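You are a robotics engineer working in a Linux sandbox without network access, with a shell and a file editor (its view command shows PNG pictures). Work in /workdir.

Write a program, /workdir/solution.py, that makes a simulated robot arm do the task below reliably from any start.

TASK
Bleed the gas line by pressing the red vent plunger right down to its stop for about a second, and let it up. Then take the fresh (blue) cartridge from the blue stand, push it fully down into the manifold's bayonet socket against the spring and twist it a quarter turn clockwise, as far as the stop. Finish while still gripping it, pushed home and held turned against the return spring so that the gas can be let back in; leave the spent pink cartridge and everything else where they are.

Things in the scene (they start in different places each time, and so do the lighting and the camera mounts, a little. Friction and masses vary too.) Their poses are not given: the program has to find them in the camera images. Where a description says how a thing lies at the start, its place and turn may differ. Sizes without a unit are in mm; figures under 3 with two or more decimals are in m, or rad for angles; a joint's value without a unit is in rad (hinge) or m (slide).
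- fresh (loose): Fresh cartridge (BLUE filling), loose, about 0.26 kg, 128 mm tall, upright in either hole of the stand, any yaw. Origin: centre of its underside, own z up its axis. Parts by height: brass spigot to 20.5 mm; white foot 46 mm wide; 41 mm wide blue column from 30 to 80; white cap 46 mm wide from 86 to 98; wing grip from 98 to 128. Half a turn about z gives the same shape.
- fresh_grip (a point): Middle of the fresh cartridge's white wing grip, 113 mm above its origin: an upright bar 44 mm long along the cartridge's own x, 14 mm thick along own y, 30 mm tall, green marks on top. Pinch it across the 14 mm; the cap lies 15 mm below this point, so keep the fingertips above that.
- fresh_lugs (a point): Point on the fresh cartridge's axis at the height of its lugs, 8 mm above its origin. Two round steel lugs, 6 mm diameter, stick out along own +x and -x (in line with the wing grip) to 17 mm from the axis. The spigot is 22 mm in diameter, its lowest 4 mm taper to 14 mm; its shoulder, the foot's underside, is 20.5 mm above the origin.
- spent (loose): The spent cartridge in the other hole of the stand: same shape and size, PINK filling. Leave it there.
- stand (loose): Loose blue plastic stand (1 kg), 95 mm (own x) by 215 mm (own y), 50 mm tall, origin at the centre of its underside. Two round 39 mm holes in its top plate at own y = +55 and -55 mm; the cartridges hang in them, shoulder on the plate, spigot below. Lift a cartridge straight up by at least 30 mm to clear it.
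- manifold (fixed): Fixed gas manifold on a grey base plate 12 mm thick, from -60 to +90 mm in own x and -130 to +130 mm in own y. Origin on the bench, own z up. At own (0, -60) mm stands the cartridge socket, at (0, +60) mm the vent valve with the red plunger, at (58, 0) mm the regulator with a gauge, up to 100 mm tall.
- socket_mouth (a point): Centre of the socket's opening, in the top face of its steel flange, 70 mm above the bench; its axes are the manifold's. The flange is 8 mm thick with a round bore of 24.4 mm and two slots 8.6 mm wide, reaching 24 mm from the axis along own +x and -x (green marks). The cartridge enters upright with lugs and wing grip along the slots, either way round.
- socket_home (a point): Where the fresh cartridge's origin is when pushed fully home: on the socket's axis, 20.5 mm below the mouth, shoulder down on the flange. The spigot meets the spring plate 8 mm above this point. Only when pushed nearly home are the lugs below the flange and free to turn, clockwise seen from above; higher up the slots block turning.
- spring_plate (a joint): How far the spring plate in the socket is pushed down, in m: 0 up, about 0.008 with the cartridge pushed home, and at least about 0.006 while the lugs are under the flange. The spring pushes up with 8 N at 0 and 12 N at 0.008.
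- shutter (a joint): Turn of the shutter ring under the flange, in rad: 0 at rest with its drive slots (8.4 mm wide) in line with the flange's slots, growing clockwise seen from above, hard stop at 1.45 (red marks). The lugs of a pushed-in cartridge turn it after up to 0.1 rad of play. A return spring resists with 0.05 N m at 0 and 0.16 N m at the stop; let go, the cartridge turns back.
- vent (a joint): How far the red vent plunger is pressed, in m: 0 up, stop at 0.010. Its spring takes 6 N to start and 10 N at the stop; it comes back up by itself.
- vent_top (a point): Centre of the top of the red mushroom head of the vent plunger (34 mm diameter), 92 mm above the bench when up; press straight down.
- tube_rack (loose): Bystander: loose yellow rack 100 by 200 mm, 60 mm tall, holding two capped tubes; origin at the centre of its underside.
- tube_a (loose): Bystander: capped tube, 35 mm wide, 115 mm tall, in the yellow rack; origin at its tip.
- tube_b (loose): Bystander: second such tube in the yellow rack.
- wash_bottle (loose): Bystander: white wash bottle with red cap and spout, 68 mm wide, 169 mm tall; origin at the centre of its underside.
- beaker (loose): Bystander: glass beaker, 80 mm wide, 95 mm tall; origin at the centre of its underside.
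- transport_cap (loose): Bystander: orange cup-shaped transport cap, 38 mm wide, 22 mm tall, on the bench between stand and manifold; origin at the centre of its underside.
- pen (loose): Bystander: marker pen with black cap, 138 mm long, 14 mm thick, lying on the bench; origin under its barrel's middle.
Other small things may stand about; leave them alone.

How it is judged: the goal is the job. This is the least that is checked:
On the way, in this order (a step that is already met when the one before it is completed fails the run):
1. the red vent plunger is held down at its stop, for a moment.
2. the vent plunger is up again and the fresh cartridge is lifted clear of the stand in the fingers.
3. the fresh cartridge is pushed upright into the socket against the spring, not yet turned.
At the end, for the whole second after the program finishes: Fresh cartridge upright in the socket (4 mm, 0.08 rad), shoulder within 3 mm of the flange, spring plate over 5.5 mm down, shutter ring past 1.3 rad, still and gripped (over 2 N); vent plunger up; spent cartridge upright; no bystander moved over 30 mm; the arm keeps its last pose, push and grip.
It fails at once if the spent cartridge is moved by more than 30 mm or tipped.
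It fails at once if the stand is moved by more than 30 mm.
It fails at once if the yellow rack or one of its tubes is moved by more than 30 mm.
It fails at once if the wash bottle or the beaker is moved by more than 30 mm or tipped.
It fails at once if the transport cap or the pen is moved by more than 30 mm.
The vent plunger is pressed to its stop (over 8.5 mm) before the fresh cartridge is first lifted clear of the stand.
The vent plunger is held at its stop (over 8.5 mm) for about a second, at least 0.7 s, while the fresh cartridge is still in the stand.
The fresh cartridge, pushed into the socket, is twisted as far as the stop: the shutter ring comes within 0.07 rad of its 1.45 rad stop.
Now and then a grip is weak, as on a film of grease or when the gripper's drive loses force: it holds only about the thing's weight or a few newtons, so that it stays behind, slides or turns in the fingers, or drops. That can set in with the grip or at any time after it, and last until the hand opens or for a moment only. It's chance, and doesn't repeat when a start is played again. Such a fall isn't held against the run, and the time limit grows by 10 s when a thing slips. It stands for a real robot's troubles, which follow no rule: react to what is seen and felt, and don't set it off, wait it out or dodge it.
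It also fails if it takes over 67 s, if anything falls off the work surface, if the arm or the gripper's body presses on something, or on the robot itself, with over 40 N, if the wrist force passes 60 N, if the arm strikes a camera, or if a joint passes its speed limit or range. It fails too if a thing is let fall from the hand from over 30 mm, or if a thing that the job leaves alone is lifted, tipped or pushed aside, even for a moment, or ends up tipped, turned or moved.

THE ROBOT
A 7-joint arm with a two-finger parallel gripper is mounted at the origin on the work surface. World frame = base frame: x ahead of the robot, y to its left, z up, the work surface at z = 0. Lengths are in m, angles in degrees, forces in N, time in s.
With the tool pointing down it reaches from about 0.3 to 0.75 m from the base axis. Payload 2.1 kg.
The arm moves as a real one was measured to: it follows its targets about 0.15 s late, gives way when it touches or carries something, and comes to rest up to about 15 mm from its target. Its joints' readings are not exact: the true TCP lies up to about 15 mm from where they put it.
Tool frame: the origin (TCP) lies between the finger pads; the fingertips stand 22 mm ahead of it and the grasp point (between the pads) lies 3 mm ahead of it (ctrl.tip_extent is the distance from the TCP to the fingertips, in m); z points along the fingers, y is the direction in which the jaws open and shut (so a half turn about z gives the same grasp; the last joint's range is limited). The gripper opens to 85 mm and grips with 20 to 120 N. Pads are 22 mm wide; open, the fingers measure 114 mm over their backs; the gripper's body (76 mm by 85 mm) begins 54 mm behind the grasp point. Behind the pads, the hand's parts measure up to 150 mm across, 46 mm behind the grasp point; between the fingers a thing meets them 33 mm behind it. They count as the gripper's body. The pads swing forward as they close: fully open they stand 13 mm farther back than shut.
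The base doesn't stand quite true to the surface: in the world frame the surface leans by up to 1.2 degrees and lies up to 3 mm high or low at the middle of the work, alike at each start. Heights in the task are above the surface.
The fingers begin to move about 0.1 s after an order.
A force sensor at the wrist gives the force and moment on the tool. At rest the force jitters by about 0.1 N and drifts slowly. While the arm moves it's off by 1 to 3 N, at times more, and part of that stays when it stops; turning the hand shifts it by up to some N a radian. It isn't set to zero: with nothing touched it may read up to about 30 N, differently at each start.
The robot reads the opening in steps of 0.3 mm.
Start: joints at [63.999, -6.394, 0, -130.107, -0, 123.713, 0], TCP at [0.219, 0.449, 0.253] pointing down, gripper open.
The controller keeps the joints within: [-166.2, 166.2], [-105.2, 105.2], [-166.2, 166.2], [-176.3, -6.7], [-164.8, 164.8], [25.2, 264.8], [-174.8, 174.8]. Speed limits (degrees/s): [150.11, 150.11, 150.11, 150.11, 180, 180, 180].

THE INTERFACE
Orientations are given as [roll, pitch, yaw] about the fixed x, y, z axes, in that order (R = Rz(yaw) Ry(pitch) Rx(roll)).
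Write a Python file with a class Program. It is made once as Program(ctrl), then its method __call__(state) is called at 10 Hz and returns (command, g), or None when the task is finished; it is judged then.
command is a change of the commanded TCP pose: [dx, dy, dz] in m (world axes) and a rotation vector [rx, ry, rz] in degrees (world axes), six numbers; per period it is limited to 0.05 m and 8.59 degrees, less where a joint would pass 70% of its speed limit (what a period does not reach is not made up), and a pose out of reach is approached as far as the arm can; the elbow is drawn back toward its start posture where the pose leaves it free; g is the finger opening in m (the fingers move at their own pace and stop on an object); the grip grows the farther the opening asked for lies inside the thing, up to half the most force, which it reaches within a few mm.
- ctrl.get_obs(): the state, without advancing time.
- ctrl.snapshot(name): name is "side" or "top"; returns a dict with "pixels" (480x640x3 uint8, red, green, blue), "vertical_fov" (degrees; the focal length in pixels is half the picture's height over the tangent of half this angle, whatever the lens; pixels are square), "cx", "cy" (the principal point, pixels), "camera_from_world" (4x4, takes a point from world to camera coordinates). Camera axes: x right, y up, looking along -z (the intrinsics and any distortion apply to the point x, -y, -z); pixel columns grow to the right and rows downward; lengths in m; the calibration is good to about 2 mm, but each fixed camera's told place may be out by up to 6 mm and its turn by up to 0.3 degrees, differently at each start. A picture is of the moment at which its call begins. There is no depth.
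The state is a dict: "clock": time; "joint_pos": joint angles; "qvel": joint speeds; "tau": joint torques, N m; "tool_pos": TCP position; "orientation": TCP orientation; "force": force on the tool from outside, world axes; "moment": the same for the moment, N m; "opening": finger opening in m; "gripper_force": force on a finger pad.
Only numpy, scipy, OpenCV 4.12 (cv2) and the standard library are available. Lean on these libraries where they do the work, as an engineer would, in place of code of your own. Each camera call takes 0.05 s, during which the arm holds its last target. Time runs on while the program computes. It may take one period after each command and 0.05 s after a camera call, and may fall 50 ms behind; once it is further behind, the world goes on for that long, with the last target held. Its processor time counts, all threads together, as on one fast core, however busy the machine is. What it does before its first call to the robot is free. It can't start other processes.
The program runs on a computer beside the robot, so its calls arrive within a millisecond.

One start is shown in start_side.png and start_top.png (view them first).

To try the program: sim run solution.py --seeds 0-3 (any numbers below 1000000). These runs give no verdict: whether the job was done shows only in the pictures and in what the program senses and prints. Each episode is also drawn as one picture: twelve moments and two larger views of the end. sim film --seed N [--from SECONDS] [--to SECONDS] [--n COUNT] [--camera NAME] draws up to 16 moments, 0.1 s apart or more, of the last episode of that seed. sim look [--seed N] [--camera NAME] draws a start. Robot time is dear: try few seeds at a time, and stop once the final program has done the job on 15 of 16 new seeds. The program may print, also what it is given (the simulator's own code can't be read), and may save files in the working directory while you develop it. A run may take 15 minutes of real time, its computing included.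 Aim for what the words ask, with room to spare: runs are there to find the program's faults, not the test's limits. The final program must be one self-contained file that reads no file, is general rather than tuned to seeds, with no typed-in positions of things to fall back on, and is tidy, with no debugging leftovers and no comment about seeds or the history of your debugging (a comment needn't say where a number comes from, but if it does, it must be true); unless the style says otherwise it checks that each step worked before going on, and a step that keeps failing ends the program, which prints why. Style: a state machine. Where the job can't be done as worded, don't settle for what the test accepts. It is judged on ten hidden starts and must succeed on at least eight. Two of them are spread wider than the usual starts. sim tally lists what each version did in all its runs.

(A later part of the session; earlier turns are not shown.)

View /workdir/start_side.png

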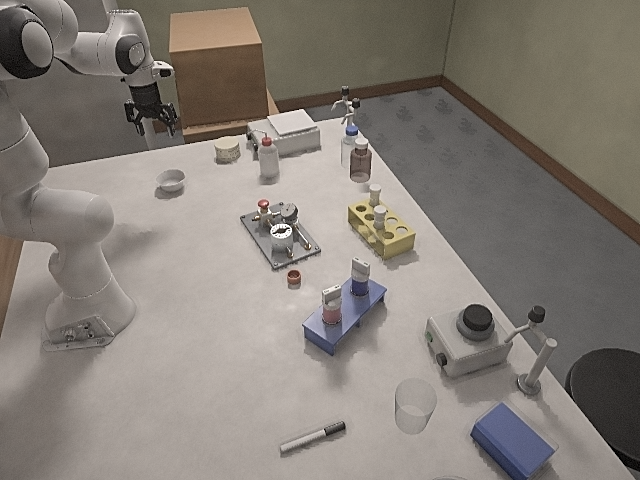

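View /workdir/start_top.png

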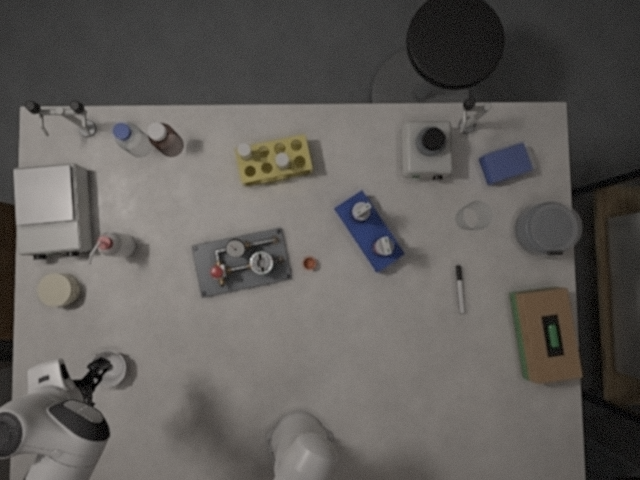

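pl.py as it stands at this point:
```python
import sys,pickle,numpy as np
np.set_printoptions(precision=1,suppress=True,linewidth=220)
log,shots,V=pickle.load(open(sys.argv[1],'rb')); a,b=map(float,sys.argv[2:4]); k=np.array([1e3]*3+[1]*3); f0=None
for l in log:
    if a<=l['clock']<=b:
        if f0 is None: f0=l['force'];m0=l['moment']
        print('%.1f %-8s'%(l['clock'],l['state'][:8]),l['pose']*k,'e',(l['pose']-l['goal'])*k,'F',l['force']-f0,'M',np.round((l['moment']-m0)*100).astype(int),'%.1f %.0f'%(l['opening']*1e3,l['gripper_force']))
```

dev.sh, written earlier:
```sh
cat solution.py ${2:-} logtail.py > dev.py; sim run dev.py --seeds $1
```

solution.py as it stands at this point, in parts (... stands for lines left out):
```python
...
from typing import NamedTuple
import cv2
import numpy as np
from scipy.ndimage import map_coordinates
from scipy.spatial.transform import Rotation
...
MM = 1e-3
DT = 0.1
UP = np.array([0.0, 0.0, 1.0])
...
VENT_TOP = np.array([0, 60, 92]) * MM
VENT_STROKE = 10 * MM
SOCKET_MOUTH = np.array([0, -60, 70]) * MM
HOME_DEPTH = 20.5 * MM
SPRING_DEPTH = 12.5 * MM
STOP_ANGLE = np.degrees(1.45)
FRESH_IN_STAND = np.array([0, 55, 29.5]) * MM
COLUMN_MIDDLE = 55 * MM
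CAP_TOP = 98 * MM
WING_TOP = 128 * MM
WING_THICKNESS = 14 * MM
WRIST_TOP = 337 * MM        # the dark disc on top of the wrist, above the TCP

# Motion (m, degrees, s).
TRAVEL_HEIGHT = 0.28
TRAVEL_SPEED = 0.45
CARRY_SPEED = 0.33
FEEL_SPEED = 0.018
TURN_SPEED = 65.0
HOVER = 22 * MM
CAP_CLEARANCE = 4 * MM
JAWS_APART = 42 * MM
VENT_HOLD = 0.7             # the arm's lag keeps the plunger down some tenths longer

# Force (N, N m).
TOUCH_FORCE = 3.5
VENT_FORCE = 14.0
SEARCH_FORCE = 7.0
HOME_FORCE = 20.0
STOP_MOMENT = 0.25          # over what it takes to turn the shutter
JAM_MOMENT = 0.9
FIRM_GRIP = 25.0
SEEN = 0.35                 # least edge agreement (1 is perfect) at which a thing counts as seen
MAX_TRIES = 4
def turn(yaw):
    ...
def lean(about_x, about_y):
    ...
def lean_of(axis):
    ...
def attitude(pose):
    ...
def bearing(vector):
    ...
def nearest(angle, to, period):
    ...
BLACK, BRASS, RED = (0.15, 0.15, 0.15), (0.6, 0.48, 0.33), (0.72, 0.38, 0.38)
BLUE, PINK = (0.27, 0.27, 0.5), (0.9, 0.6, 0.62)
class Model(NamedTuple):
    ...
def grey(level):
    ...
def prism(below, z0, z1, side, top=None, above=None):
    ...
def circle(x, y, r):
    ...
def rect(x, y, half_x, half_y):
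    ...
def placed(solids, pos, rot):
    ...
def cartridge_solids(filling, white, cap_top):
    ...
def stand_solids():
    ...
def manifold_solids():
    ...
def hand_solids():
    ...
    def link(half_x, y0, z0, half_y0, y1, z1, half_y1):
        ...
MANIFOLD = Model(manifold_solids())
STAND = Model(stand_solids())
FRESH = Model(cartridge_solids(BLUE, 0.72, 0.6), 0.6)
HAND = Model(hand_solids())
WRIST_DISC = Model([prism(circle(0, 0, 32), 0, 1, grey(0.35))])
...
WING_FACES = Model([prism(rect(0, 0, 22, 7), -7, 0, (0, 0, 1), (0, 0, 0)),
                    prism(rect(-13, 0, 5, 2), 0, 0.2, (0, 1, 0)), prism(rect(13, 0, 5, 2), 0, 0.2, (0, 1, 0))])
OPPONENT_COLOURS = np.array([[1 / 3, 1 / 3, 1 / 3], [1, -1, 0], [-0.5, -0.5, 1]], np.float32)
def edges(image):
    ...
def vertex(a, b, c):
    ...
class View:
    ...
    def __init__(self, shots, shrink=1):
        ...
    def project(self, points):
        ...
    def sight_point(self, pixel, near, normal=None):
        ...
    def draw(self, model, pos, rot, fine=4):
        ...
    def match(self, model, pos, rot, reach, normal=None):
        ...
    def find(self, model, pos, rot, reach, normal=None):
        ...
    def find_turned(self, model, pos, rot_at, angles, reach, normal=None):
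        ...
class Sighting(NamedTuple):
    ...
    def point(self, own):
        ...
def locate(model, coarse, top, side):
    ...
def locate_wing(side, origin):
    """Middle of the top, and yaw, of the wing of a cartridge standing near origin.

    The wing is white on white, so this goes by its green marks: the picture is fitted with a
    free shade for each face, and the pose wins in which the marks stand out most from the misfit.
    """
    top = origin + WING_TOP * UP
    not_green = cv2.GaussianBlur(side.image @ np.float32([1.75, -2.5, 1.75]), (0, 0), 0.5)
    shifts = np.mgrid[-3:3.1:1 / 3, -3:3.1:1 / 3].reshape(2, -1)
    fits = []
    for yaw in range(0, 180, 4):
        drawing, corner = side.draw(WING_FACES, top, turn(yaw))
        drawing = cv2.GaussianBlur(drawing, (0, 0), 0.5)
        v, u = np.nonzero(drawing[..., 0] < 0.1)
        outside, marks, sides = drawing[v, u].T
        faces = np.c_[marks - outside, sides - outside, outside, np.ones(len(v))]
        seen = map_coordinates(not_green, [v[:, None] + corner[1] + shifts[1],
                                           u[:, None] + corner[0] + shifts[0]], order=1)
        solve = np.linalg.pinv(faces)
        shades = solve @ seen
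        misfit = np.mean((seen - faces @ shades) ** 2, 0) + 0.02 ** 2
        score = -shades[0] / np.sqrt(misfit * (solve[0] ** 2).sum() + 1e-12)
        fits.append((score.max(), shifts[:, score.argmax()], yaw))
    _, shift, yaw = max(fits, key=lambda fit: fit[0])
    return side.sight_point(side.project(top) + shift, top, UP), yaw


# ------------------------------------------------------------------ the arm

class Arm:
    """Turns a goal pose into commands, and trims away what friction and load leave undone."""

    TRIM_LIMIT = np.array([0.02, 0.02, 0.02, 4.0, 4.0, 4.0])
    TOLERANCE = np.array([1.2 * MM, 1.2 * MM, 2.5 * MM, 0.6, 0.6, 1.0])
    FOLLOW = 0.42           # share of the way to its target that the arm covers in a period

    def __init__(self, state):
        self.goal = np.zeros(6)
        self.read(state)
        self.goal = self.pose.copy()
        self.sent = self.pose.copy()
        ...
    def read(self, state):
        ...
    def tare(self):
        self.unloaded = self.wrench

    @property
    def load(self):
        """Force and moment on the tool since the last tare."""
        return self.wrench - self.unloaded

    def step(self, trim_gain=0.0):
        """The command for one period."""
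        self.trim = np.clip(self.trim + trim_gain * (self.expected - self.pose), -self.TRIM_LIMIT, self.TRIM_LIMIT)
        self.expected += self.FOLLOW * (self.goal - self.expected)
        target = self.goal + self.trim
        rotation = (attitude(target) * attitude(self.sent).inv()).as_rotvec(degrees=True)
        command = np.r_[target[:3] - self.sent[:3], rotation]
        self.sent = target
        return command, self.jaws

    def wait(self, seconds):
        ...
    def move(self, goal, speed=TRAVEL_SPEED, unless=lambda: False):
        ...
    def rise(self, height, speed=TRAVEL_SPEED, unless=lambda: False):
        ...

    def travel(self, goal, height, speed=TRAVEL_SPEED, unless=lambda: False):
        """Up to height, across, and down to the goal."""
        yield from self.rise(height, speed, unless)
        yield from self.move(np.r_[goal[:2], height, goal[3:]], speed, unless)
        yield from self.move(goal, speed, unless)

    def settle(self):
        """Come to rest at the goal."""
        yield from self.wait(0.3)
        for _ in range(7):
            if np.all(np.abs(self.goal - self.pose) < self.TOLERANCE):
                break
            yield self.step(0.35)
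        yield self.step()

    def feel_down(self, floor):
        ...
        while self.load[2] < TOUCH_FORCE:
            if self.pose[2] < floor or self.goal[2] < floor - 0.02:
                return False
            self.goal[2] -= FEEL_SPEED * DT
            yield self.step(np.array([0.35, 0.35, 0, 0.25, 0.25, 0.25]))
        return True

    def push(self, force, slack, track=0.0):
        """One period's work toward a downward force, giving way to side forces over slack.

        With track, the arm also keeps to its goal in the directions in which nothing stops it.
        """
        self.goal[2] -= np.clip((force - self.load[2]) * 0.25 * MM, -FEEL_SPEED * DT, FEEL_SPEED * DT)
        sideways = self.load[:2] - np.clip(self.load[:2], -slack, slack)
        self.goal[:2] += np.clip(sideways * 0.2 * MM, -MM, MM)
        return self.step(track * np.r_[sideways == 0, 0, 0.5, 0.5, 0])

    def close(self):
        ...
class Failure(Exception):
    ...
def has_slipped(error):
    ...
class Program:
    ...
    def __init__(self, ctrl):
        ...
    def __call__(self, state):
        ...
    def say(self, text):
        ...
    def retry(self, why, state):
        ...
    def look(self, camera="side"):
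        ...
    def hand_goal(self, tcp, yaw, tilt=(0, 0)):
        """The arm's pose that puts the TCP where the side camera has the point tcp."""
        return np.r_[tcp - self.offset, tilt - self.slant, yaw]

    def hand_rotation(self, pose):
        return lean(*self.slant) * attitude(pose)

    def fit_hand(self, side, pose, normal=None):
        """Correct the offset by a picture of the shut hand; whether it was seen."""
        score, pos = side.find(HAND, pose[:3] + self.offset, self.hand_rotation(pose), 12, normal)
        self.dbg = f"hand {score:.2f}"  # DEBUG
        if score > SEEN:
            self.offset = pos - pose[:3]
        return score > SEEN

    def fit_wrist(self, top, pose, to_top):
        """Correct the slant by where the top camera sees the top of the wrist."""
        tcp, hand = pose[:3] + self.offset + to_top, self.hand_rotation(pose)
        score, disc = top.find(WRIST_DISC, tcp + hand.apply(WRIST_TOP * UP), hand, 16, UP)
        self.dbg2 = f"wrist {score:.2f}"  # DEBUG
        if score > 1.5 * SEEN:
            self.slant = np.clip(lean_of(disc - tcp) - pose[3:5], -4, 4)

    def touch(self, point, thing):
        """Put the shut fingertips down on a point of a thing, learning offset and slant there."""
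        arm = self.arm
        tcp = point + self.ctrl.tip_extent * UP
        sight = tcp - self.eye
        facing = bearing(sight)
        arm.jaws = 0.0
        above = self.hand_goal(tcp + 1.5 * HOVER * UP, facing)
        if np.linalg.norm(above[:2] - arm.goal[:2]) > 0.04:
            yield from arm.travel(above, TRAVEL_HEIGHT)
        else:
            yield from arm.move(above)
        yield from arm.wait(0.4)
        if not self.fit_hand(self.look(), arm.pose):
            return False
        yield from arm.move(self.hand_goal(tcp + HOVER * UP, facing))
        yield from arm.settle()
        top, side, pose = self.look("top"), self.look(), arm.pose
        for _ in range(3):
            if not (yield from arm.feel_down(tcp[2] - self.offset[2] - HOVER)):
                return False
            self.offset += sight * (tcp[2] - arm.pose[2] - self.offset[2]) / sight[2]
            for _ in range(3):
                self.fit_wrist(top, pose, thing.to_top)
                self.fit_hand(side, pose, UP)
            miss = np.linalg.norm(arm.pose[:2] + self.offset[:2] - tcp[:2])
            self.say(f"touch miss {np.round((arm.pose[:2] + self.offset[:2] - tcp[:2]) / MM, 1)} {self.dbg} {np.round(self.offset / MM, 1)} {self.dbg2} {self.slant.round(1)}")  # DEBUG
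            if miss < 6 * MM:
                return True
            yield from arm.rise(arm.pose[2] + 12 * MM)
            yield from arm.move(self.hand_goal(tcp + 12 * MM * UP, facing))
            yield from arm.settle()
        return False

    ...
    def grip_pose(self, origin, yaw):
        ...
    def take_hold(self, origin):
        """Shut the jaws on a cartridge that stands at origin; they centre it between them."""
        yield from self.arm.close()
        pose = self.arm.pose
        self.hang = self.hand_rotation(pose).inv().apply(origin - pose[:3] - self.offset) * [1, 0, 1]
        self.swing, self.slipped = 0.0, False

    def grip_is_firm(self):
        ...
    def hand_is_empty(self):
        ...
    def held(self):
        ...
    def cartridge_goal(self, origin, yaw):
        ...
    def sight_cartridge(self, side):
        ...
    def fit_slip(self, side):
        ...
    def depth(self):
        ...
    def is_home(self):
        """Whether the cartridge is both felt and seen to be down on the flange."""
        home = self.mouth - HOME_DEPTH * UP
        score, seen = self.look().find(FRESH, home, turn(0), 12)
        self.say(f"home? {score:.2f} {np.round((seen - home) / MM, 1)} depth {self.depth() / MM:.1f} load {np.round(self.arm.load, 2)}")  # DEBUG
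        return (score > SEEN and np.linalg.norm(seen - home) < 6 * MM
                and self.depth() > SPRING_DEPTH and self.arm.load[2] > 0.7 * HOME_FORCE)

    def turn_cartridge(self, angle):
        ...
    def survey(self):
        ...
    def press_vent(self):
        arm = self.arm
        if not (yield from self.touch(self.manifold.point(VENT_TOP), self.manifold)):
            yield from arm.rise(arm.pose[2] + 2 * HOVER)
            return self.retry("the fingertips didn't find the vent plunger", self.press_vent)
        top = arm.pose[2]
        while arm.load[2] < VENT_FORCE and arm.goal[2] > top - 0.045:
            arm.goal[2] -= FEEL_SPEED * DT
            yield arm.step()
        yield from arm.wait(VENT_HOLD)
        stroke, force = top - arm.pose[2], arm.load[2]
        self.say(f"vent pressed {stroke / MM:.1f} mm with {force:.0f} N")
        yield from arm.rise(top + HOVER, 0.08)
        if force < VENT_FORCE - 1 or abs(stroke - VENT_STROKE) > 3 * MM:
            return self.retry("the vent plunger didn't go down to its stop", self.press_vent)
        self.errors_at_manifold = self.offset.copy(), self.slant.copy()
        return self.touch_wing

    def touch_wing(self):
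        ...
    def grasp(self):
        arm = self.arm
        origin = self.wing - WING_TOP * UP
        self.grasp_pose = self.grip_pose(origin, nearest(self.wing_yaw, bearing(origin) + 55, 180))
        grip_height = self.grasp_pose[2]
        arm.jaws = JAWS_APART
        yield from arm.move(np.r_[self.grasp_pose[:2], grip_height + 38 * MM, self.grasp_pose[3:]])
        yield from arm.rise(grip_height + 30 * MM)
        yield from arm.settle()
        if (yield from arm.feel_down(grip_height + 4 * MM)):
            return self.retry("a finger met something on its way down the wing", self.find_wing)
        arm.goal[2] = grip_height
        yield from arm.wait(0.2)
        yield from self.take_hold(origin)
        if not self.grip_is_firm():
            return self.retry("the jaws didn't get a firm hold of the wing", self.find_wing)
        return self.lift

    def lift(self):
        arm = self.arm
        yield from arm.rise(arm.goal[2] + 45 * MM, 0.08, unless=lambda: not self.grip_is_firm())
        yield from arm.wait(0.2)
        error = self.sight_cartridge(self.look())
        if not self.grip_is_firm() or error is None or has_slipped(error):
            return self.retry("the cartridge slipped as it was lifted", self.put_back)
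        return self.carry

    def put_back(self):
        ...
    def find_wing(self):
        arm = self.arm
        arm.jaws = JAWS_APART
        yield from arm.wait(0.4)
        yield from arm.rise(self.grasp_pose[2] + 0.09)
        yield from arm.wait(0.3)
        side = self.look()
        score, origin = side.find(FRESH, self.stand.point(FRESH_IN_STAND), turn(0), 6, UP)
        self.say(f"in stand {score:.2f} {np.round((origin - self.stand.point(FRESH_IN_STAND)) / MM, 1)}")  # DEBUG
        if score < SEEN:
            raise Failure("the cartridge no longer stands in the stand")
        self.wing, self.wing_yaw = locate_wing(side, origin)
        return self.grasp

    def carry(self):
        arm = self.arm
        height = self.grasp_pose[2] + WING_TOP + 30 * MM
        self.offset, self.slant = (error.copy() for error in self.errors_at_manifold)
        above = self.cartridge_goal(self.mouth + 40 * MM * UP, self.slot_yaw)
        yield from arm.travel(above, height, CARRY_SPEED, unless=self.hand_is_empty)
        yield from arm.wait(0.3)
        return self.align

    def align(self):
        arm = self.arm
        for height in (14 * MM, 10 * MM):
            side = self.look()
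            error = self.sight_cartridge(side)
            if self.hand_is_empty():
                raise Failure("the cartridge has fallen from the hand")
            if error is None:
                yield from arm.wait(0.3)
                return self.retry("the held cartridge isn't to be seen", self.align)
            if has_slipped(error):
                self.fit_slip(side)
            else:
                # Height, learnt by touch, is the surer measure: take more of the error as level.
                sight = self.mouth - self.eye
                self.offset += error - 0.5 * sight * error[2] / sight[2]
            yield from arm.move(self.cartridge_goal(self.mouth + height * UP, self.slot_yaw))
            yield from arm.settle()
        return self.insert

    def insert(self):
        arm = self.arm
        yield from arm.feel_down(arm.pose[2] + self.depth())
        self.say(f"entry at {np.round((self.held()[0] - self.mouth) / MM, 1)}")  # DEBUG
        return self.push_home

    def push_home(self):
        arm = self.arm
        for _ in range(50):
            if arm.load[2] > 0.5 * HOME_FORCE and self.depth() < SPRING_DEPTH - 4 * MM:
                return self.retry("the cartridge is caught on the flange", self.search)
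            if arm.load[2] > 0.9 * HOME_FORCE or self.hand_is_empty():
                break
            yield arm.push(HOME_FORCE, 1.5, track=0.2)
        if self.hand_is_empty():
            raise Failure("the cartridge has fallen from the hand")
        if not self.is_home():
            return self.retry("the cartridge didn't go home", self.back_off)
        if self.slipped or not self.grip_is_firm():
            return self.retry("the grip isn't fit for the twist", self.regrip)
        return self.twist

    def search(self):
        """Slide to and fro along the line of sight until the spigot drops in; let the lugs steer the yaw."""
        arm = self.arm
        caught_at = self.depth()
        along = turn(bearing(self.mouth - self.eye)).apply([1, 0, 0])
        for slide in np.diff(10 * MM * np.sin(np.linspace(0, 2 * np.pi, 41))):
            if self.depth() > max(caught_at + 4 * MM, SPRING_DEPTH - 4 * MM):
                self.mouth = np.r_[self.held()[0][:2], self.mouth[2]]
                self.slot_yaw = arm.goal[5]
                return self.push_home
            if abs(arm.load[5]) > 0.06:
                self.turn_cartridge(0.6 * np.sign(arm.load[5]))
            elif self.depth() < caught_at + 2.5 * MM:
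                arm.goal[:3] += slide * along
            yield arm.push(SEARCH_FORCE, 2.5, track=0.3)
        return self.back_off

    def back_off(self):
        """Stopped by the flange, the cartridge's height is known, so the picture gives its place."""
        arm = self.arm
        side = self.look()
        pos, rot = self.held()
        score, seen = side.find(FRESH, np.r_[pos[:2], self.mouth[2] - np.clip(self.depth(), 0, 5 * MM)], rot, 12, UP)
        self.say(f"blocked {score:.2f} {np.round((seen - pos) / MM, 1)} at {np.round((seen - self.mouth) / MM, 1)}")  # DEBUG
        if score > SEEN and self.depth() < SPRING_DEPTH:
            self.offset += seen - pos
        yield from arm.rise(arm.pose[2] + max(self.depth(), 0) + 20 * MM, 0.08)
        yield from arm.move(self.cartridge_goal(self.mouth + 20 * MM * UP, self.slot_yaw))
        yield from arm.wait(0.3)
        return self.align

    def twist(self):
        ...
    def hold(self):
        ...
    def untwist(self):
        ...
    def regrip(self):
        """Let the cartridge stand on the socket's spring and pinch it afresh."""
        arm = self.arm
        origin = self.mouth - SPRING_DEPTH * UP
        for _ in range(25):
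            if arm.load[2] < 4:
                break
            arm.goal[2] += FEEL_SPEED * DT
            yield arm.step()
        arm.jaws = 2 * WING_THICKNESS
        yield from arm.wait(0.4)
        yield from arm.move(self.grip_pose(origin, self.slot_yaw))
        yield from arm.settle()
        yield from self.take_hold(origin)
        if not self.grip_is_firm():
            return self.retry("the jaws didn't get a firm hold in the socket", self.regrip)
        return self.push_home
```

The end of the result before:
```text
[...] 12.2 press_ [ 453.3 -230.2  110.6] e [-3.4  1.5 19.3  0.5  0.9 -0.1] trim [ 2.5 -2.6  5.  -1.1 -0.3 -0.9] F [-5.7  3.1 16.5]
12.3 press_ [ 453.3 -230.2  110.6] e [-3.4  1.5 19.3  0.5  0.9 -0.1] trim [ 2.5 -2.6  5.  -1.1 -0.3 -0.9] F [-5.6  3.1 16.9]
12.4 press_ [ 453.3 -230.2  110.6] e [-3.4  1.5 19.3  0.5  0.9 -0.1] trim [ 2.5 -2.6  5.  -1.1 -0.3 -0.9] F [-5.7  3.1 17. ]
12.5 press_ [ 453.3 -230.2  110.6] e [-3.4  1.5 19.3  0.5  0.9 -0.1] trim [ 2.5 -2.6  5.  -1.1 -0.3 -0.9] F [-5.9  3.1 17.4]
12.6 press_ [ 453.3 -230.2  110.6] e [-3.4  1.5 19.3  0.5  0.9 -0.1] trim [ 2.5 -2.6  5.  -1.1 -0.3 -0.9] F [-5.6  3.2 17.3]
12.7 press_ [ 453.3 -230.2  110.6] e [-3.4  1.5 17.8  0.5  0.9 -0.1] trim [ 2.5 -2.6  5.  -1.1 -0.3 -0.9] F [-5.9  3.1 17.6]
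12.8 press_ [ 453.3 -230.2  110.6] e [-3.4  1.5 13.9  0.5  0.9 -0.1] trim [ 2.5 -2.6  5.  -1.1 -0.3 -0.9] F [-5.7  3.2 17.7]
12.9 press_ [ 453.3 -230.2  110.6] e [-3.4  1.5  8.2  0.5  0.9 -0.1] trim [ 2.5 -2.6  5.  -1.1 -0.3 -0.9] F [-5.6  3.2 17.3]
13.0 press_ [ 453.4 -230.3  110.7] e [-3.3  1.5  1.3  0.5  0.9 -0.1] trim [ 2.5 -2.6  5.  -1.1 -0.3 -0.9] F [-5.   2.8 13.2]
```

```bash
cd /workdir; python3 - <<'E'
s=open('solution.py').read()
def rep(a,b):
    global s
    assert s.count(a)==1,(s.count(a),a); s=s.replace(a,b)
def between(a,b,new):
    global s
    i=s.index(a); j=s.index(b,i); s=s[:i]+new+s[j:]
rep('''    TOLERANCE = np.array([1.2 * MM, 1.2 * MM, 2.5 * MM, 0.6, 0.6, 1.0])
''','''    ALL_BUT_HEIGHT = np.array([1, 1, 0, 1, 1, 1])
''')
rep('''    """Turns a goal pose into commands, and trims away what friction and load leave undone."""
''','''    """Turns a goal pose into commands, and trims away what friction and load leave undone.

    Friction shifts the arm by some mm whenever a joint reverses, so every fine approach is
    one steady descent, trimmed on the way and stopped by the measured height.
    """
''')
between('    def step(self','        rotation = (att','''    def step(self, track=0.0):
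        """The command for one period, with PI correction of the coordinates marked in track."""
        error = track * (self.expected - self.pose)
        self.trim = np.clip(self.trim + 0.22 * error, -self.TRIM_LIMIT, self.TRIM_LIMIT)
        self.expected += self.FOLLOW * (self.goal - self.expected)
        target = self.goal + self.trim + 0.4 * error
''')
between('    def settle','    def push(','''    def shift(self, goal):
        """Move to the goal in all but height."""
        yield from self.move(np.r_[goal[:2], self.goal[2], goal[3:]])

    def feel_down(self, floor):
        """Go down slowly until something is touched; whether it was, above floor."""
        self.tare()
        while self.load[2] < TOUCH_FORCE:
            if self.pose[2] < floor or self.goal[2] < floor - 0.03:
                return False
            if np.linalg.norm(self.load[:3]) < TOUCH_FORCE / 3:
                self.unloaded = self.unloaded + 0.2 * self.load
            self.goal[2] -= FEEL_SPEED * DT
            yield self.step(self.ALL_BUT_HEIGHT)
        return True

''')
rep("slack, track=0.0):\n        \"\"\"One","slack, track=False):\n        \"\"\"One")
rep("track=0.3)","track=True)"); rep("track=0.2)","track=True)")
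between("        yield from arm.move(self.hand_goal(tcp + HOVER * UP, facing))","            miss = np","""        yield from arm.move(self.hand_goal(tcp + HOVER * UP, facing))
        for _ in range(3):
            yield from arm.wait(0.2)
            if not (yield from arm.feel_down(tcp[2] - self.offset[2] - HOVER)):
                return False
            self.touched_at = arm.pose[2]
            self.offset += sight * (tcp[2] - self.touched_at - self.offset[2]) / sight[2]
            top, side = self.look("top"), self.look()
            for _ in range(3):
                self.fit_wrist(top, thing.to_top)
                if not self.fit_hand(side, UP):
                    return False
""")
rep('''            if miss < 6 * MM:
                return True
            yield from arm.rise(arm.pose[2] + 12 * MM)
            yield from arm.move(self.hand_goal(tcp + 12 * MM * UP, facing))
            yield from arm.settle()
''','''            if miss < 7 * MM:
                return True
            yield from arm.rise(self.touched_at + 0.8 * HOVER)
            yield from arm.shift(self.hand_goal(tcp, facing))
''')
rep("self.fit_hand(self.look(), arm.pose)","self.fit_hand(self.look())")
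rep("def fit_hand(self, side, pose, normal=None):","def fit_hand(self, side, normal=None):")
rep('''whether it was seen."""
        score, pos = side.find(HAND''','''whether it was seen."""
        pose = self.arm.pose
        score, pos = side.find(HAND''')
rep("def fit_wrist(self, top, pose, to_top):","def fit_wrist(self, top, to_top):")
rep("        tcp, hand = pose[:3] + self.offset + to_top","        pose = self.arm.pose\n        tcp, hand = pose[:3] + self.offset + to_top")
rep("        top = arm.pose[2]\n","        top = self.touched_at\n")
rep("        yield from arm.wait(0.4)\n        if not self.fit_hand","        yield from arm.wait(0.3)\n        if not self.fit_hand")
between("        yield from arm.move(np.r_[self.grasp_pose[:2], grip","        if not self.grip_is_firm","""        yield from arm.move(self.grasp_pose + np.r_[40 * MM * UP, 0, 0, 0])
        yield from arm.wait(0.3)
        if (yield from arm.feel_down(self.grasp_pose[2] + COAST)):
            return self.retry("a finger met something on its way down the wing", self.find_wing)
        yield from self.take_hold(origin)
""")
rep("        grip_height = self.grasp_pose[2]\n","")
rep("HOVER = 22 * MM\n","COAST = 3.5 * MM            # how far the arm runs on when stopped from that speed\nTURN_SPEED = 65.0\nHOVER = 24 * MM\n"); rep("TURN_SPEED = 65.0\nCOAST","COAST")
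rep("for height in (14 * MM, 10 * MM):","for height in (18 * MM, COAST):")
between("            yield from arm.move(self.cartridge_goal(self.mouth + height","    def push_home","""            yield from arm.shift(self.cartridge_goal(self.mouth, self.slot_yaw))
            if (yield from arm.feel_down(arm.pose[2] + self.depth() + height)):
                break
        self.say(f"entry at {np.round((self.held()[0] - self.mouth) / MM, 1)}")  # DEBUG
        return self.insert

""")
s=s.replace("push_home","insert")
rep('''        yield from arm.rise(arm.pose[2] + max(self.depth(), 0) + 20 * MM, 0.08)
        yield from arm.move(self.cartridge_goal(self.mouth + 20 * MM * UP, self.slot_yaw))
''','''        yield from arm.rise(arm.pose[2] + max(self.depth(), 0) + 30 * MM, 0.08)
        yield from arm.shift(self.cartridge_goal(self.mouth, self.slot_yaw))
''')
rep('''        yield from arm.move(self.grip_pose(origin, self.slot_yaw))
        yield from arm.settle()
''','''        goal = self.grip_pose(origin, self.slot_yaw)
        yield from arm.move(goal + np.r_[15 * MM * UP, 0, 0, 0])
        yield from arm.wait(0.3)
        yield from arm.feel_down(goal[2] + COAST)
''')
rep('''        yield from self.take_hold(origin)
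        if not self.grip_is_firm():
            return self.retry("the jaws didn't get a firm hold in the socket", self.regrip)
''','''        yield from self.take_hold(origin)
        if not self.grip_is_firm():
            return self.retry("the jaws didn't get a firm hold in the socket", self.regrip)
''')
rep('''        self.swing, self.slipped = 0.0, False
''','''        self.swing, self.slipped = 0.0, False
        self.say(f"hang {np.round(self.hang / MM, 1)} grip {self.arm.grip:.0f} err {np.round((pose - self.arm.goal) * [1e3,1e3,1e3,1,1,1], 1)}")  # DEBUG
''')
rep("load {np.round(self.arm.load, 2)}","load {np.round(self.arm.load, 2).tolist()}")
open('solution.py','w').write(s)
E
sh dev.sh 8-13 | grep -vE ' s  [a-z_]+$'
```

```text
seed 8: ran (37.1 s, 0.75 s of it while the program computed)
  peaks (forces smoothed over 0.04 s; joint_speed as a share of its limit): {'wrist_N': 17.56, 'joint_speed': 0.48}
  printed:
      0.3 s  manifold 0.80 [0.541 0.136 0.068] 11.3 stand 0.71 [ 0.553 -0.287  0.156] 84
      6.2 s  touch miss [0.6 9.3] hand 0.76 [-4.5  5.8 -9.2] wrist 0.96 [1.6 0.5]
      8.6 s  touch miss [-3.5 -1.3] hand 0.76 [-4.5  6.2 -9.3] wrist 0.97 [1.7 0.6]
     10.5 s  vent pressed 10.3 mm with 17 N
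     17.5 s  touch miss [0.3 0.6] hand 0.65 [ 2.9  5.9 -8.3] wrist 0.95 [ 1.6 -0.3]
     21.6 s  hang [   0.6    0.  -123. ] grip 60 err [ 1.  -0.8  0.4  0.1  0.2  0.1]
     22.6 s  cartridge 0.74 [-0.9  0.1 -0.2] grip 59 12.9
     26.7 s  cartridge 0.92 [1.1 0.7 1.1] grip 59 12.9
     28.4 s  cartridge 0.85 [-0.7 -0.3 -0.6] grip 59 12.9
     29.2 s  entry at [ 0.3 -0.7  3.4]
     31.6 s  home? 0.72 [-0.1  0.4  0.4] depth 20.8 load [-2.66, 1.84, 18.09, 0.67, 1.12, 0.03]
     35.8 s  home? 0.69 [ 1.  -0.1  0.1] depth 20.7 load [0.03, 4.04, 20.04, 0.88, 0.59, 0.7]
     35.8 s  done: turned 91 degrees, held with 20 N and 0.70 N m
    data/run_123884.pkl
seed 9: ran (36.34 s, 0.69 s of it while the program computed)
  peaks (forces smoothed over 0.04 s; joint_speed as a share of its limit): {'wrist_N': 20.48, 'joint_speed': 0.36}
  printed:
      0.3 s  manifold 0.76 [ 0.437 -0.368  0.071] 11.0 stand 0.57 [0.39  0.285 0.158] 92
      7.0 s  touch miss [0.6 6.8] hand 0.70 [-1.9 10.5 -6. ] wrist 0.88 [ 0.4 -0.5]
      8.8 s  vent pressed 10.1 mm with 19 N
     15.8 s  touch miss [-0.2  4.3] hand 0.71 [-10.5  15.2  -6.6] wrist 0.89 [1.6 0.5]
     19.7 s  hang [   0.    -0.  -123.4] grip 59 err [ 0.1  0.   0.8 -0.   0.1  0.2]
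     20.8 s  cartridge 0.81 [-1.3 -0.1 -0.3] grip 59 12.9
     25.8 s  cartridge 0.57 [5.2 0.5 1. ] grip 59 12.9
     27.4 s  cartridge 0.53 [0.9 0.6 0.5] grip 59 12.9
     28.3 s  entry at [-0.1  0.1  3.2]
     30.8 s  home? 0.72 [-0.6 -0.4 -0.3] depth 19.0 load [-0.45, -0.02, 18.09, -0.09, 0.37, 0.0]
     35.0 s  home? 0.64 [ 1.4 -1.2 -0.5] depth 19.3 load [0.05, 2.45, 22.16, 0.71, -0.18, 0.68]
     35.0 s  done: turned 91 degrees, held with 22 N and 0.68 N m
    data/run_2509595.pkl
seed 10: ran (38.52 s, 0.67 s of it while the program computed)
  peaks (forces smoothed over 0.04 s; joint_speed as a share of its limit): {'wrist_N': 20.8, 'joint_speed': 0.39}
  printed:
      0.3 s  manifold 0.69 [0.594 0.235 0.077] -14.6 stand 0.60 [ 0.459 -0.233  0.162] 40
      6.4 s  touch miss [ 2.3 10.2] hand 0.72 [-8.  15.3 -0.1] wrist 0.83 [2.  0.9]
      8.7 s  touch miss [-3.5 -1.5] hand 0.68 [-8.3 15.9 -0.2] wrist 0.80 [2.2 0.9]
     10.6 s  vent pressed 10.4 mm with 14 N
     17.8 s  touch miss [1.9 1.2] hand 0.60 [ 1.1 16.4 -2.3] wrist 0.90 [ 1.6 -0.2]
     22.4 s  hang [  -0.5    0.  -123.4] grip 60 err [ 0.5  0.1  0.8  0.1  0.  -0.1]
     23.5 s  cartridge 0.48 [ 1.3 -0.   0.2] grip 59 12.9
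     27.7 s  cartridge 0.81 [ 3.8 -0.8  0.2] grip 59 12.9
     29.2 s  cartridge 0.76 [-0.   0.2  0.3] grip 59 12.9
     30.2 s  entry at [-0.1 -0.3  3.3]
     32.9 s  home? 0.61 [0.4 0.7 1. ] depth 21.0 load [-1.22, 1.61, 18.46, 0.56, 0.52, 0.02]
     37.2 s  home? 0.60 [0.3 0.2 0.4] depth 20.8 load [0.87, 0.3, 23.26, 0.47, -0.06, 0.61]
     37.2 s  done: turned 91 degrees, held with 23 N and 0.61 N m
    data/run_1674412.pkl
seed 11: ran (38.14 s, 0.69 s of it while the program computed)
  peaks (forces smoothed over 0.04 s; joint_speed as a share of its limit): {'wrist_N': 20.21, 'joint_speed': 0.41}
  printed:
      0.3 s  manifold 0.74 [0.527 0.192 0.075] -18.6 stand 0.69 [ 0.515 -0.353  0.16 ] 48
      6.3 s  touch miss [ 0.6 10.4] hand 0.68 [-5.2 13.7 -1.6] wrist 0.92 [1.9 1. ]
      8.6 s  touch miss [-4.1 -2.6] hand 0.68 [-5.3 13.2 -1.7] wrist 0.91 [1.9 1. ]
     10.4 s  vent pressed 10.2 mm with 15 N
     17.8 s  touch miss [1.2 2.9] hand 0.59 [ 6.9 12.4 -4.5] wrist 0.97 [ 1.7 -0.4]
     22.0 s  hang [ 1.000e-01  0.000e+00 -1.231e+02] grip 60 err [ 0.6 -0.6  0.5  0.1  0.1 -0. ]
     23.1 s  cartridge 0.63 [-0.2 -0.1 -0.1] grip 59 12.9
     27.6 s  cartridge 0.84 [ 2.4 -0.7 -0.3] grip 59 12.9
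     29.1 s  cartridge 0.83 [-0.9 -0.1 -0.4] grip 59 12.9
     30.1 s  entry at [ 0.2 -0.3  2.7]
     32.5 s  home? 0.73 [-0.9  1.1  1.1] depth 21.2 load [-2.96, 1.34, 18.11, 0.55, 1.24, -0.01]
     36.8 s  home? 0.74 [-1.7  0.9  0.6] depth 21.0 load [-0.99, 2.42, 18.71, 0.74, 0.71, 0.56]
     36.8 s  done: turned 92 degrees, held with 19 N and 0.56 N m
    data/run_3800417.pkl
seed 12: ran (39.39 s, 0.74 s of it while the program computed)
  peaks (forces smoothed over 0.04 s; joint_speed as a share of its limit): {'wrist_N': 20.52, 'joint_speed': 0.36}
  printed:
      0.3 s  manifold 0.75 [ 0.583 -0.301  0.069] -13.1 stand 0.72 [0.449 0.24  0.16 ] 0
      7.0 s  touch miss [ 4.9 12.9] hand 0.69 [-1.8 19.7 -7.1] wrist 0.80 [ 2.2 -0.9]
      9.3 s  touch miss [-3.1 -0.1] hand 0.68 [-1.8 19.3 -6.9] wrist 0.85 [ 2.1 -0.9]
     11.2 s  vent pressed 10.3 mm with 16 N
     18.1 s  touch miss [-1.8 -2.9] hand 0.79 [-12.5  17.4  -5.1] wrist 0.96 [2.2 0.7]
     23.6 s  hang [  -0.6   -0.  -123.7] grip 61 err [ 0.4  0.8  1.1  0.1 -0.1 -0.1]
     24.7 s  cartridge 1.13 [ 0.4 -1.4 -1.7] grip 60 12.9
     29.4 s  cartridge 0.85 [ 1.7 -1.3 -0.3] grip 60 12.9
     30.7 s  cartridge 0.82 [-0.8 -0.3 -0.5] grip 60 12.9
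     31.9 s  entry at [-0.4  0.7  1.9]
     33.9 s  home? 0.82 [0.3 0.3 0.3] depth 20.5 load [-0.33, 2.18, 19.69, 0.73, 0.17, -0.01]
     38.0 s  home? 0.84 [ 1.7 -0.5  0.3] depth 20.1 load [-1.99, 2.96, 19.83, 1.26, 1.22, 0.83]
     38.0 s  done: turned 91 degrees, held with 20 N and 0.83 N m
    data/run_2092304.pkl
seed 13: ran (38.43 s, 0.68 s of it while the program computed)
  peaks (forces smoothed over 0.04 s; joint_speed as a share of its limit): {'wrist_N': 21.34, 'joint_speed': 0.33}
  printed:
      0.3 s  manifold 0.77 [ 0.566 -0.357  0.069] -9.6 stand 0.48 [0.507 0.222 0.158] 68
      7.1 s  touch miss [ 4.6 10.5] hand 0.76 [ 1.1 14.  -8. ] wrist 0.91 [ 1.3 -0.9]
      9.4 s  touch miss [-3.2  0.9] hand 0.75 [ 1.4 14.2 -8. ] wrist 0.92 [ 1.4 -1. ]
     11.2 s  vent pressed 10.5 mm with 16 N
     18.2 s  touch miss [-1.  0.] hand 0.80 [-5.9 16.1 -6.6] wrist 0.82 [ 1.9 -0. ]
     22.2 s  hang [-1.000e-01  0.000e+00 -1.235e+02] grip 59 err [ 0.4 -0.   0.9 -0.1 -0.1  0. ]
     23.3 s  cartridge 0.89 [-1.4 -0.2 -0.6] grip 59 12.9
     27.9 s  cartridge 0.71 [ 3.1 -2.6 -0.5] grip 59 12.9
     29.3 s  cartridge 0.69 [0.3 0.2 0.2] grip 59 12.9
     30.4 s  entry at [-0.4  0.4  2.3]
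     32.9 s  home? 0.77 [-0.2 -0.4 -0.3] depth 20.3 load [-0.68, 0.95, 18.04, 0.39, 0.46, 0.0]
     37.1 s  home? 0.74 [ 1.2 -1.  -0.2] depth 20.3 load [1.82, 1.97, 21.79, 1.06, -0.39, 1.02]
     37.1 s  done: turned 91 degrees, held with 22 N and 1.02 N m
    data/run_1305332.pkl
seed 8 drawn, picture: /workdir/pics/film_21_8.png
seed 9 drawn, picture: /workdir/pics/film_21_9.png
seed 10 drawn, picture: /workdir/pics/film_21_10.png
seed 11 drawn, picture: /workdir/pics/film_21_11.png
seed 12 drawn, picture: /workdir/pics/film_21_12.png
seed 13 drawn, picture: /workdir/pics/film_21_13.png
6 run
```

View /workdir/pics/film_21_13.png

```bash
cd /workdir; sim tally; python3 pl.py data/run_1305332.pkl 35 38 | cut -c1-200; python3 pl.py data/run_1674412.pkl 9.6 11.4;  python3 pl.py data/run_2509595.pkl 7.7 9.6
```

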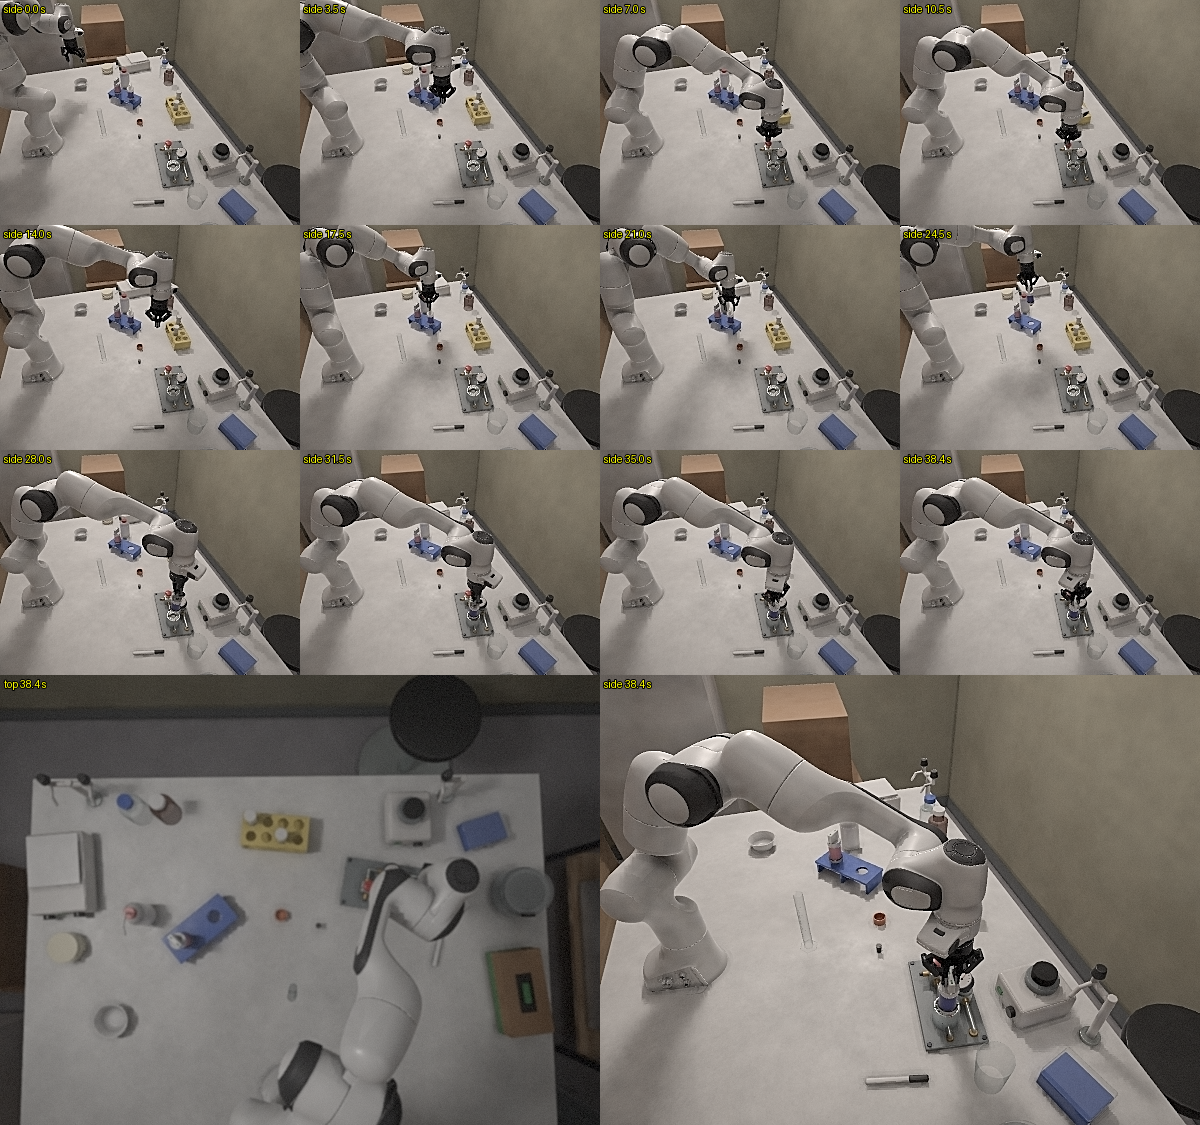

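```text
version 1, probe.py: 2 runs, on seeds 0-1; peak wrist force 0 N, highest fall 0 mm, largest shift of a thing to be left alone 0 mm
version 2, probe2.py: 1 runs, on seeds 0; peak wrist force 22 N, highest fall 0 mm, largest shift of a thing to be left alone 0 mm
version 3, dev.py: 2 runs, on seeds 0-1; peak wrist force 20 N, highest fall 0 mm, largest shift of a thing to be left alone 2 mm
version 4, dev.py: 4 runs, on seeds 1-4; peak wrist force 21 N, highest fall 0 mm, largest shift of a thing to be left alone 2 mm
version 5, dev.py: 2 runs, on seeds 4-5; peak wrist force 22 N, highest fall 0 mm, largest shift of a thing to be left alone 2 mm
version 6, dev.py: 2 runs, on seeds 6-7; peak wrist force 20 N, highest fall 0 mm, largest shift of a thing to be left alone 4 mm
version 7, dev.py: 2 runs, on seeds 6-7; peak wrist force 22 N, highest fall 0 mm, largest shift of a thing to be left alone 4 mm
version 8, dev.py: 6 runs, on seeds 8-13; peak wrist force 21 N, highest fall 0 mm, largest shift of a thing to be left alone 1 mm
The program as it stands hasn't run.
35.1 twist    [ 565.6 -366.   180.1   -2.1    0.5  -82.3] e [ 4.   2.2 21.1 -0.7 -0.5 10.3] F [0. 0. 0.] M [0 0 0] 12.9 62
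35.2 twist    [ 565.7 -366.   180.1   -2.1    0.5  -86.7] e [ 4.2  2.3 21.1 -0.7 -0.5  6.8] F [-0.8  0.4  0.7] M [ 0 -7  2] 12.9 62
35.3 twist    [ 565.9 -365.9  180.1   -2.2    0.5  -89.6] e [ 4.4  2.4 21.1 -0.7 -0.5  4.8] F [-0.4  0.5  0.8] M [-8 -1  5] 12.9 62
35.4 twist    [ 565.9 -365.9  180.1   -2.2    0.5  -91.2] e [ 4.4  2.4 21.1 -0.7 -0.5  4. ] F [-0.   0.4  0.3] M [  2 -13   5] 12.9 62
35.5 twist    [ 566.  -365.9  180.1   -2.2    0.5  -92.5] e [ 4.4  2.4 21.1 -0.7 -0.5  3.7] F [0.1 0.6 0.5] M [  7 -17   6] 12.9 62
35.6 twist    [ 566.  -365.9  180.1   -2.2    0.5  -93.5] e [ 4.5  2.3 21.2 -0.7 -0.5  3.6] F [0.1 1.  0.2] M [  9 -18   7] 12.9 62
35.7 twist    [ 566.  -366.   180.1   -2.2    0.5  -94.5] e [ 4.5  2.3 21.3 -0.8 -0.5  3.5] F [-0.2  0.8  0.2] M [ 12 -23   7] 12.9 62
35.8 twist    [ 566.  -366.   180.1   -2.2    0.5  -95.4] e [ 4.5  2.3 21.3 -0.8 -0.5  3.4] F [0.4 0.7 0.3] M [ 12 -24  10] 12.9 62
35.9 twist    [ 566.  -366.   180.1   -2.2    0.4  -96.3] e [ 4.5  2.3 21.4 -0.8 -0.6  3.4] F [0.1 0.8 0.4] M [ 14 -25  10] 12.9 62
36.0 twist    [ 566.1 -365.9  180.1   -2.2    0.4  -97.3] e [ 4.6  2.3 21.7 -0.8 -0.6  3.4] F [ 0.2  0.1 -0.6] M [  6 -21  10] 12.9 62
36.1 twist    [ 566.1 -365.9  180.1   -2.2    0.4  -98.2] e [ 4.6  2.4 21.7 -0.8 -0.6  3.4] F [0.4 0.2 0.3] M [  0 -19   9] 12.9 62
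36.2 twist    [ 566.2 -365.9  180.1   -2.2    0.4  -99. ] e [ 4.7  2.4 21.7 -0.8 -0.6  3.4] F [0.2 0.4 0.5] M [ -6 -14  23] 12.9 62
36.3 hold     [ 566.3 -365.8  180.1   -2.2    0.4  -99.8] e [ 4.8  2.4 21.7 -0.8 -0.6  2.7] F [-0.3  0.2  0.8] M [-15  -8  35] 12.9 62
36.4 hold     [ 566.3 -365.8  180.1   -2.2    0.4 -100.4] e [ 4.8  2.4 21.5 -0.7 -0.6  2. ] F [-0.3 -0.   1.2] M [-18   0  48] 12.9 63
36.5 hold     [ 566.4 -365.9  180.    -2.1    0.4 -100.8] e [ 4.8  2.4 20.7 -0.7 -0.6  1.7] F [-0.7  0.2  3.2] M [-15  18  50] 12.9 63
36.6 hold     [ 566.4 -366.   179.9   -2.     0.3 -100.9] e [ 4.9  2.3 19.8 -0.6 -0.7  1.6] F [-1.4  0.2  4.1] M [-16  35  50] 12.9 63
36.7 hold     [ 566.3 -366.1  179.9   -2.     0.3 -101. ] e [ 4.8  2.2 19.  -0.6 -0.7  1.5] F [-1.3  0.2  3.8] M [-16  35  52] 12.9 63
36.8 hold     [ 566.3 -366.2  180.    -1.9    0.2 -101. ] e [ 4.8  2.1 19.  -0.5 -0.8  1.5] F [-1.3 -0.2  2.9] M [-21  32  52] 12.9 63
36.9 hold     [ 566.3 -366.2  180.    -1.9    0.2 -101. ] e [ 4.8  2.1 19.  -0.5 -0.8  1.5] F [-1.2 -0.2  2.4] M [-22  31  53] 12.9 63
37.0 hold     [ 566.4 -366.2  180.    -2.     0.3 -101. ] e [ 4.8  2.1 19.  -0.5 -0.7  1.5] F [-1.2 -0.1  2.5] M [-23  30  52] 12.9 63
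37.1          [ 566.4 -366.2  179.9   -2.     0.3 -101. ] e [ 4.8  2.1 19.  -0.5 -0.7  1.5] F [-1.3 -0.2  2.3] M [-21  31  51] 12.9 63
9.6 press_ve [628.7 334.1 113.5  -2.2  -0.6  76.4] e [-3.6 -2.1 14.7 -0.3  0.3  0.1] F [0. 0. 0.] M [0 0 0] 0.0 4
9.7 press_ve [628.6 334.1 112.2  -2.3  -0.6  76.4] e [-3.6 -2.  15.3 -0.3  0.3  0.1] F [ 0.2 -0.   1. ] M [-2  1 -1] 0.0 5
9.8 press_ve [628.6 334.1 110.9  -2.3  -0.6  76.4] e [-3.6 -2.  15.8 -0.3  0.3  0.1] F [-0.5 -0.2  1.3] M [-2  4  0] 0.0 5
9.9 press_ve [628.7 334.2 110.8  -2.3  -0.6  76.4] e [-3.6 -2.  15.6 -0.3  0.3  0.1] F [-2.  -1.1  7.1] M [-30  58  -1] 0.0 8
10.0 press_ve [628.6 334.2 110.7  -2.3  -0.6  76.4] e [-3.6 -2.  15.6 -0.3  0.3  0.1] F [-1.9 -1.   5.6] M [-27  48   0] 0.0 7
10.1 press_ve [628.6 334.2 110.7  -2.3  -0.6  76.4] e [-3.6 -2.  15.6 -0.3  0.3  0.1] F [-1.8 -1.1  5.7] M [-28  49  -1] 0.0 7
10.2 press_ve [628.6 334.2 110.7  -2.3  -0.6  76.4] e [-3.6 -2.  15.6 -0.3  0.3  0.1] F [-1.7 -1.   6.2] M [-27  51  -1] 0.0 7
10.3 press_ve [628.6 334.2 110.7  -2.3  -0.6  76.4] e [-3.6 -2.  15.6 -0.3  0.3  0.1] F [-1.8 -1.   5.9] M [-27  49  -1] 0.0 7
10.4 press_ve [628.6 334.2 110.7  -2.3  -0.6  76.4] e [-3.6 -2.  15.6 -0.3  0.3  0.1] F [-1.7 -0.9  5.9] M [-28  49  -1] 0.0 7
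10.5 press_ve [628.6 334.2 110.7  -2.3  -0.6  76.4] e [-3.6 -2.  15.6 -0.3  0.3  0.1] F [-1.8 -0.9  5.9] M [-27  48   0] 0.0 7
10.6 press_ve [628.6 334.2 110.7  -2.3  -0.6  76.4] e [-3.6 -2.  14.2 -0.3  0.3  0.1] F [-1.8 -0.9  5.9] M [-27  48  -2] 0.0 7
10.7 press_ve [628.6 334.2 110.7  -2.3  -0.6  76.4] e [-3.6 -2.  10.4 -0.3  0.2  0.1] F [-1.8 -1.   5.9] M [-28  49   0] 0.0 7
10.8 press_ve [628.6 334.2 110.7  -2.3  -0.6  76.4] e [-3.6 -2.   4.8 -0.3  0.2  0.1] F [-1.7 -1.   6.1] M [-28  49  -1] 0.0 7
10.9 press_ve [628.7 334.2 110.9  -2.3  -0.7  76.4] e [-3.6 -2.  -1.9 -0.3  0.2  0.1] F [-1.4 -0.7  3.6] M [-20  36   0] 0.0 6
11.0 press_ve [628.8 334.3 111.2  -2.3  -0.7  76.4] e [-3.5 -1.9 -8.9 -0.3  0.2  0.1] F [-1.4 -0.7  0.4] M [-24  38   0] 0.0 5
11.1 press_ve [629.2 334.5 113.5  -2.3  -0.8  76.4] e [ -3.1  -1.7 -14.   -0.3   0.1   0.1] F [-5.6 -3.4 -0.1] M [-90 160   1] 0.0 4
11.2 press_ve [629.9 334.9 118.1  -2.2  -1.   76.4] e [ -2.3  -1.3 -16.2  -0.2  -0.1   0.1] F [-3.8 -2.1 -2.8] M [-60 102   0] 0.0 3
11.3 press_ve [631.6 335.9 124.1  -1.9  -1.5  76.4] e [ -0.7  -0.3 -15.8   0.1  -0.6   0.1] F [ 1.8  0.2 -8.1] M [ 18 -41   0] 0.0 0
7.7 press_ve [ 417.  -254.3  115.     0.1   -0.1   81.9] e [-0.3 -0.2 12.8  0.1 -0.1 -0.1] F [0. 0. 0.] M [0 0 0] 0.0 4
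7.8 press_ve [ 417.  -254.3  113.7    0.1   -0.1   81.9] e [-0.3 -0.2 13.3  0.1 -0.1 -0.1] F [0.  0.1 0.1] M [3 4 0] 0.0 4
7.9 press_ve [ 417.  -254.3  112.4    0.1   -0.1   81.9] e [-0.4 -0.1 13.8  0.1 -0.1 -0.1] F [-0.3  0.3  0.8] M [3 8 0] 0.0 5
8.0 press_ve [ 417.  -254.3  111.1    0.1   -0.1   81.9] e [-0.4 -0.1 14.3  0.1 -0.1 -0.1] F [-0.3  0.1  1.3] M [ 5 10  0] 0.0 5
8.1 press_ve [ 417.1 -254.3  110.8    0.2   -0.2   81.8] e [-0.3 -0.2 14.   0.2 -0.2 -0.1] F [-3.2  1.8  8.7] M [54 82  1] 0.0 8
8.2 press_ve [ 417.  -254.3  110.8    0.2   -0.2   81.8] e [-0.3 -0.2 14.   0.2 -0.2 -0.1] F [-3.5  1.9 11.3] M [53 96  2] 0.0 10
8.3 press_ve [ 417.  -254.3  110.8    0.3   -0.2   81.8] e [-0.3 -0.2 14.   0.3 -0.2 -0.1] F [-3.7  1.5 11.2] M [48 99  1] 0.0 10
8.4 press_ve [ 417.  -254.3  110.8    0.3   -0.2   81.8] e [-0.4 -0.2 14.   0.3 -0.2 -0.1] F [-3.9  1.4 11. ] M [ 46 100   2] 0.0 10
8.5 press_ve [ 417.  -254.3  110.8    0.3   -0.3   81.8] e [-0.4 -0.2 14.   0.3 -0.3 -0.1] F [-3.9  1.2 11.2] M [ 43 101   2] 0.0 10
8.6 press_ve [ 417.  -254.3  110.8    0.4   -0.3   81.8] e [-0.4 -0.2 14.   0.4 -0.3 -0.2] F [-3.9  1.5 11.1] M [ 43 101   2] 0.0 10
8.7 press_ve [ 417.  -254.4  110.8    0.4   -0.3   81.7] e [-0.4 -0.2 14.   0.4 -0.3 -0.2] F [-4.   1.5 11.1] M [ 41 102   2] 0.0 10
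8.8 press_ve [ 417.  -254.4  110.8    0.4   -0.3   81.7] e [-0.4 -0.3 12.6  0.4 -0.3 -0.2] F [-3.8  1.3 11.1] M [ 38 103   3] 0.0 10
8.9 press_ve [ 417.  -254.4  110.8    0.5   -0.3   81.7] e [-0.4 -0.3  9.   0.5 -0.3 -0.2] F [-3.8  1.3 10.9] M [ 36 103   3] 0.0 10
9.0 press_ve [ 417.  -254.4  110.8    0.5   -0.4   81.7] e [-0.4 -0.3  3.6  0.5 -0.4 -0.2] F [-3.7  0.8  8.9] M [30 97  3] 0.0 9
9.1 press_ve [ 417.  -254.4  111.     0.5   -0.4   81.7] e [-0.3 -0.3 -2.8  0.5 -0.4 -0.3] F [-3.3  0.6  5.4] M [16 82  1] 0.0 7
9.2 press_ve [ 417.1 -254.5  111.1    0.5   -0.4   81.6] e [-0.3 -0.4 -9.7  0.5 -0.4 -0.3] F [-2.6  0.2  1.3] M [ 6 71  3] 0.0 5
9.3 press_ve [ 417.6 -254.8  112.5    0.5   -0.6   81.6] e [  0.2  -0.6 -15.5   0.5  -0.6  -0.3] F [-5.5  2.1  0. ] M [ 57 143   1] 0.0 4
9.4 press_ve [ 418.8 -255.1  116.3    0.4   -0.9   81.6] e [  1.4  -1.  -18.2   0.4  -0.9  -0.3] F [-4.6  0.4 -1.9] M [ 28 110   3] 0.0 4
9.5 press_ve [ 420.3 -255.4  122.3    0.3   -1.4   81.6] e [  2.9  -1.3 -17.6   0.3  -1.4  -0.3] F [ 1.4 -0.9 -8.7] M [-15 -56   0] 0.0 0
```

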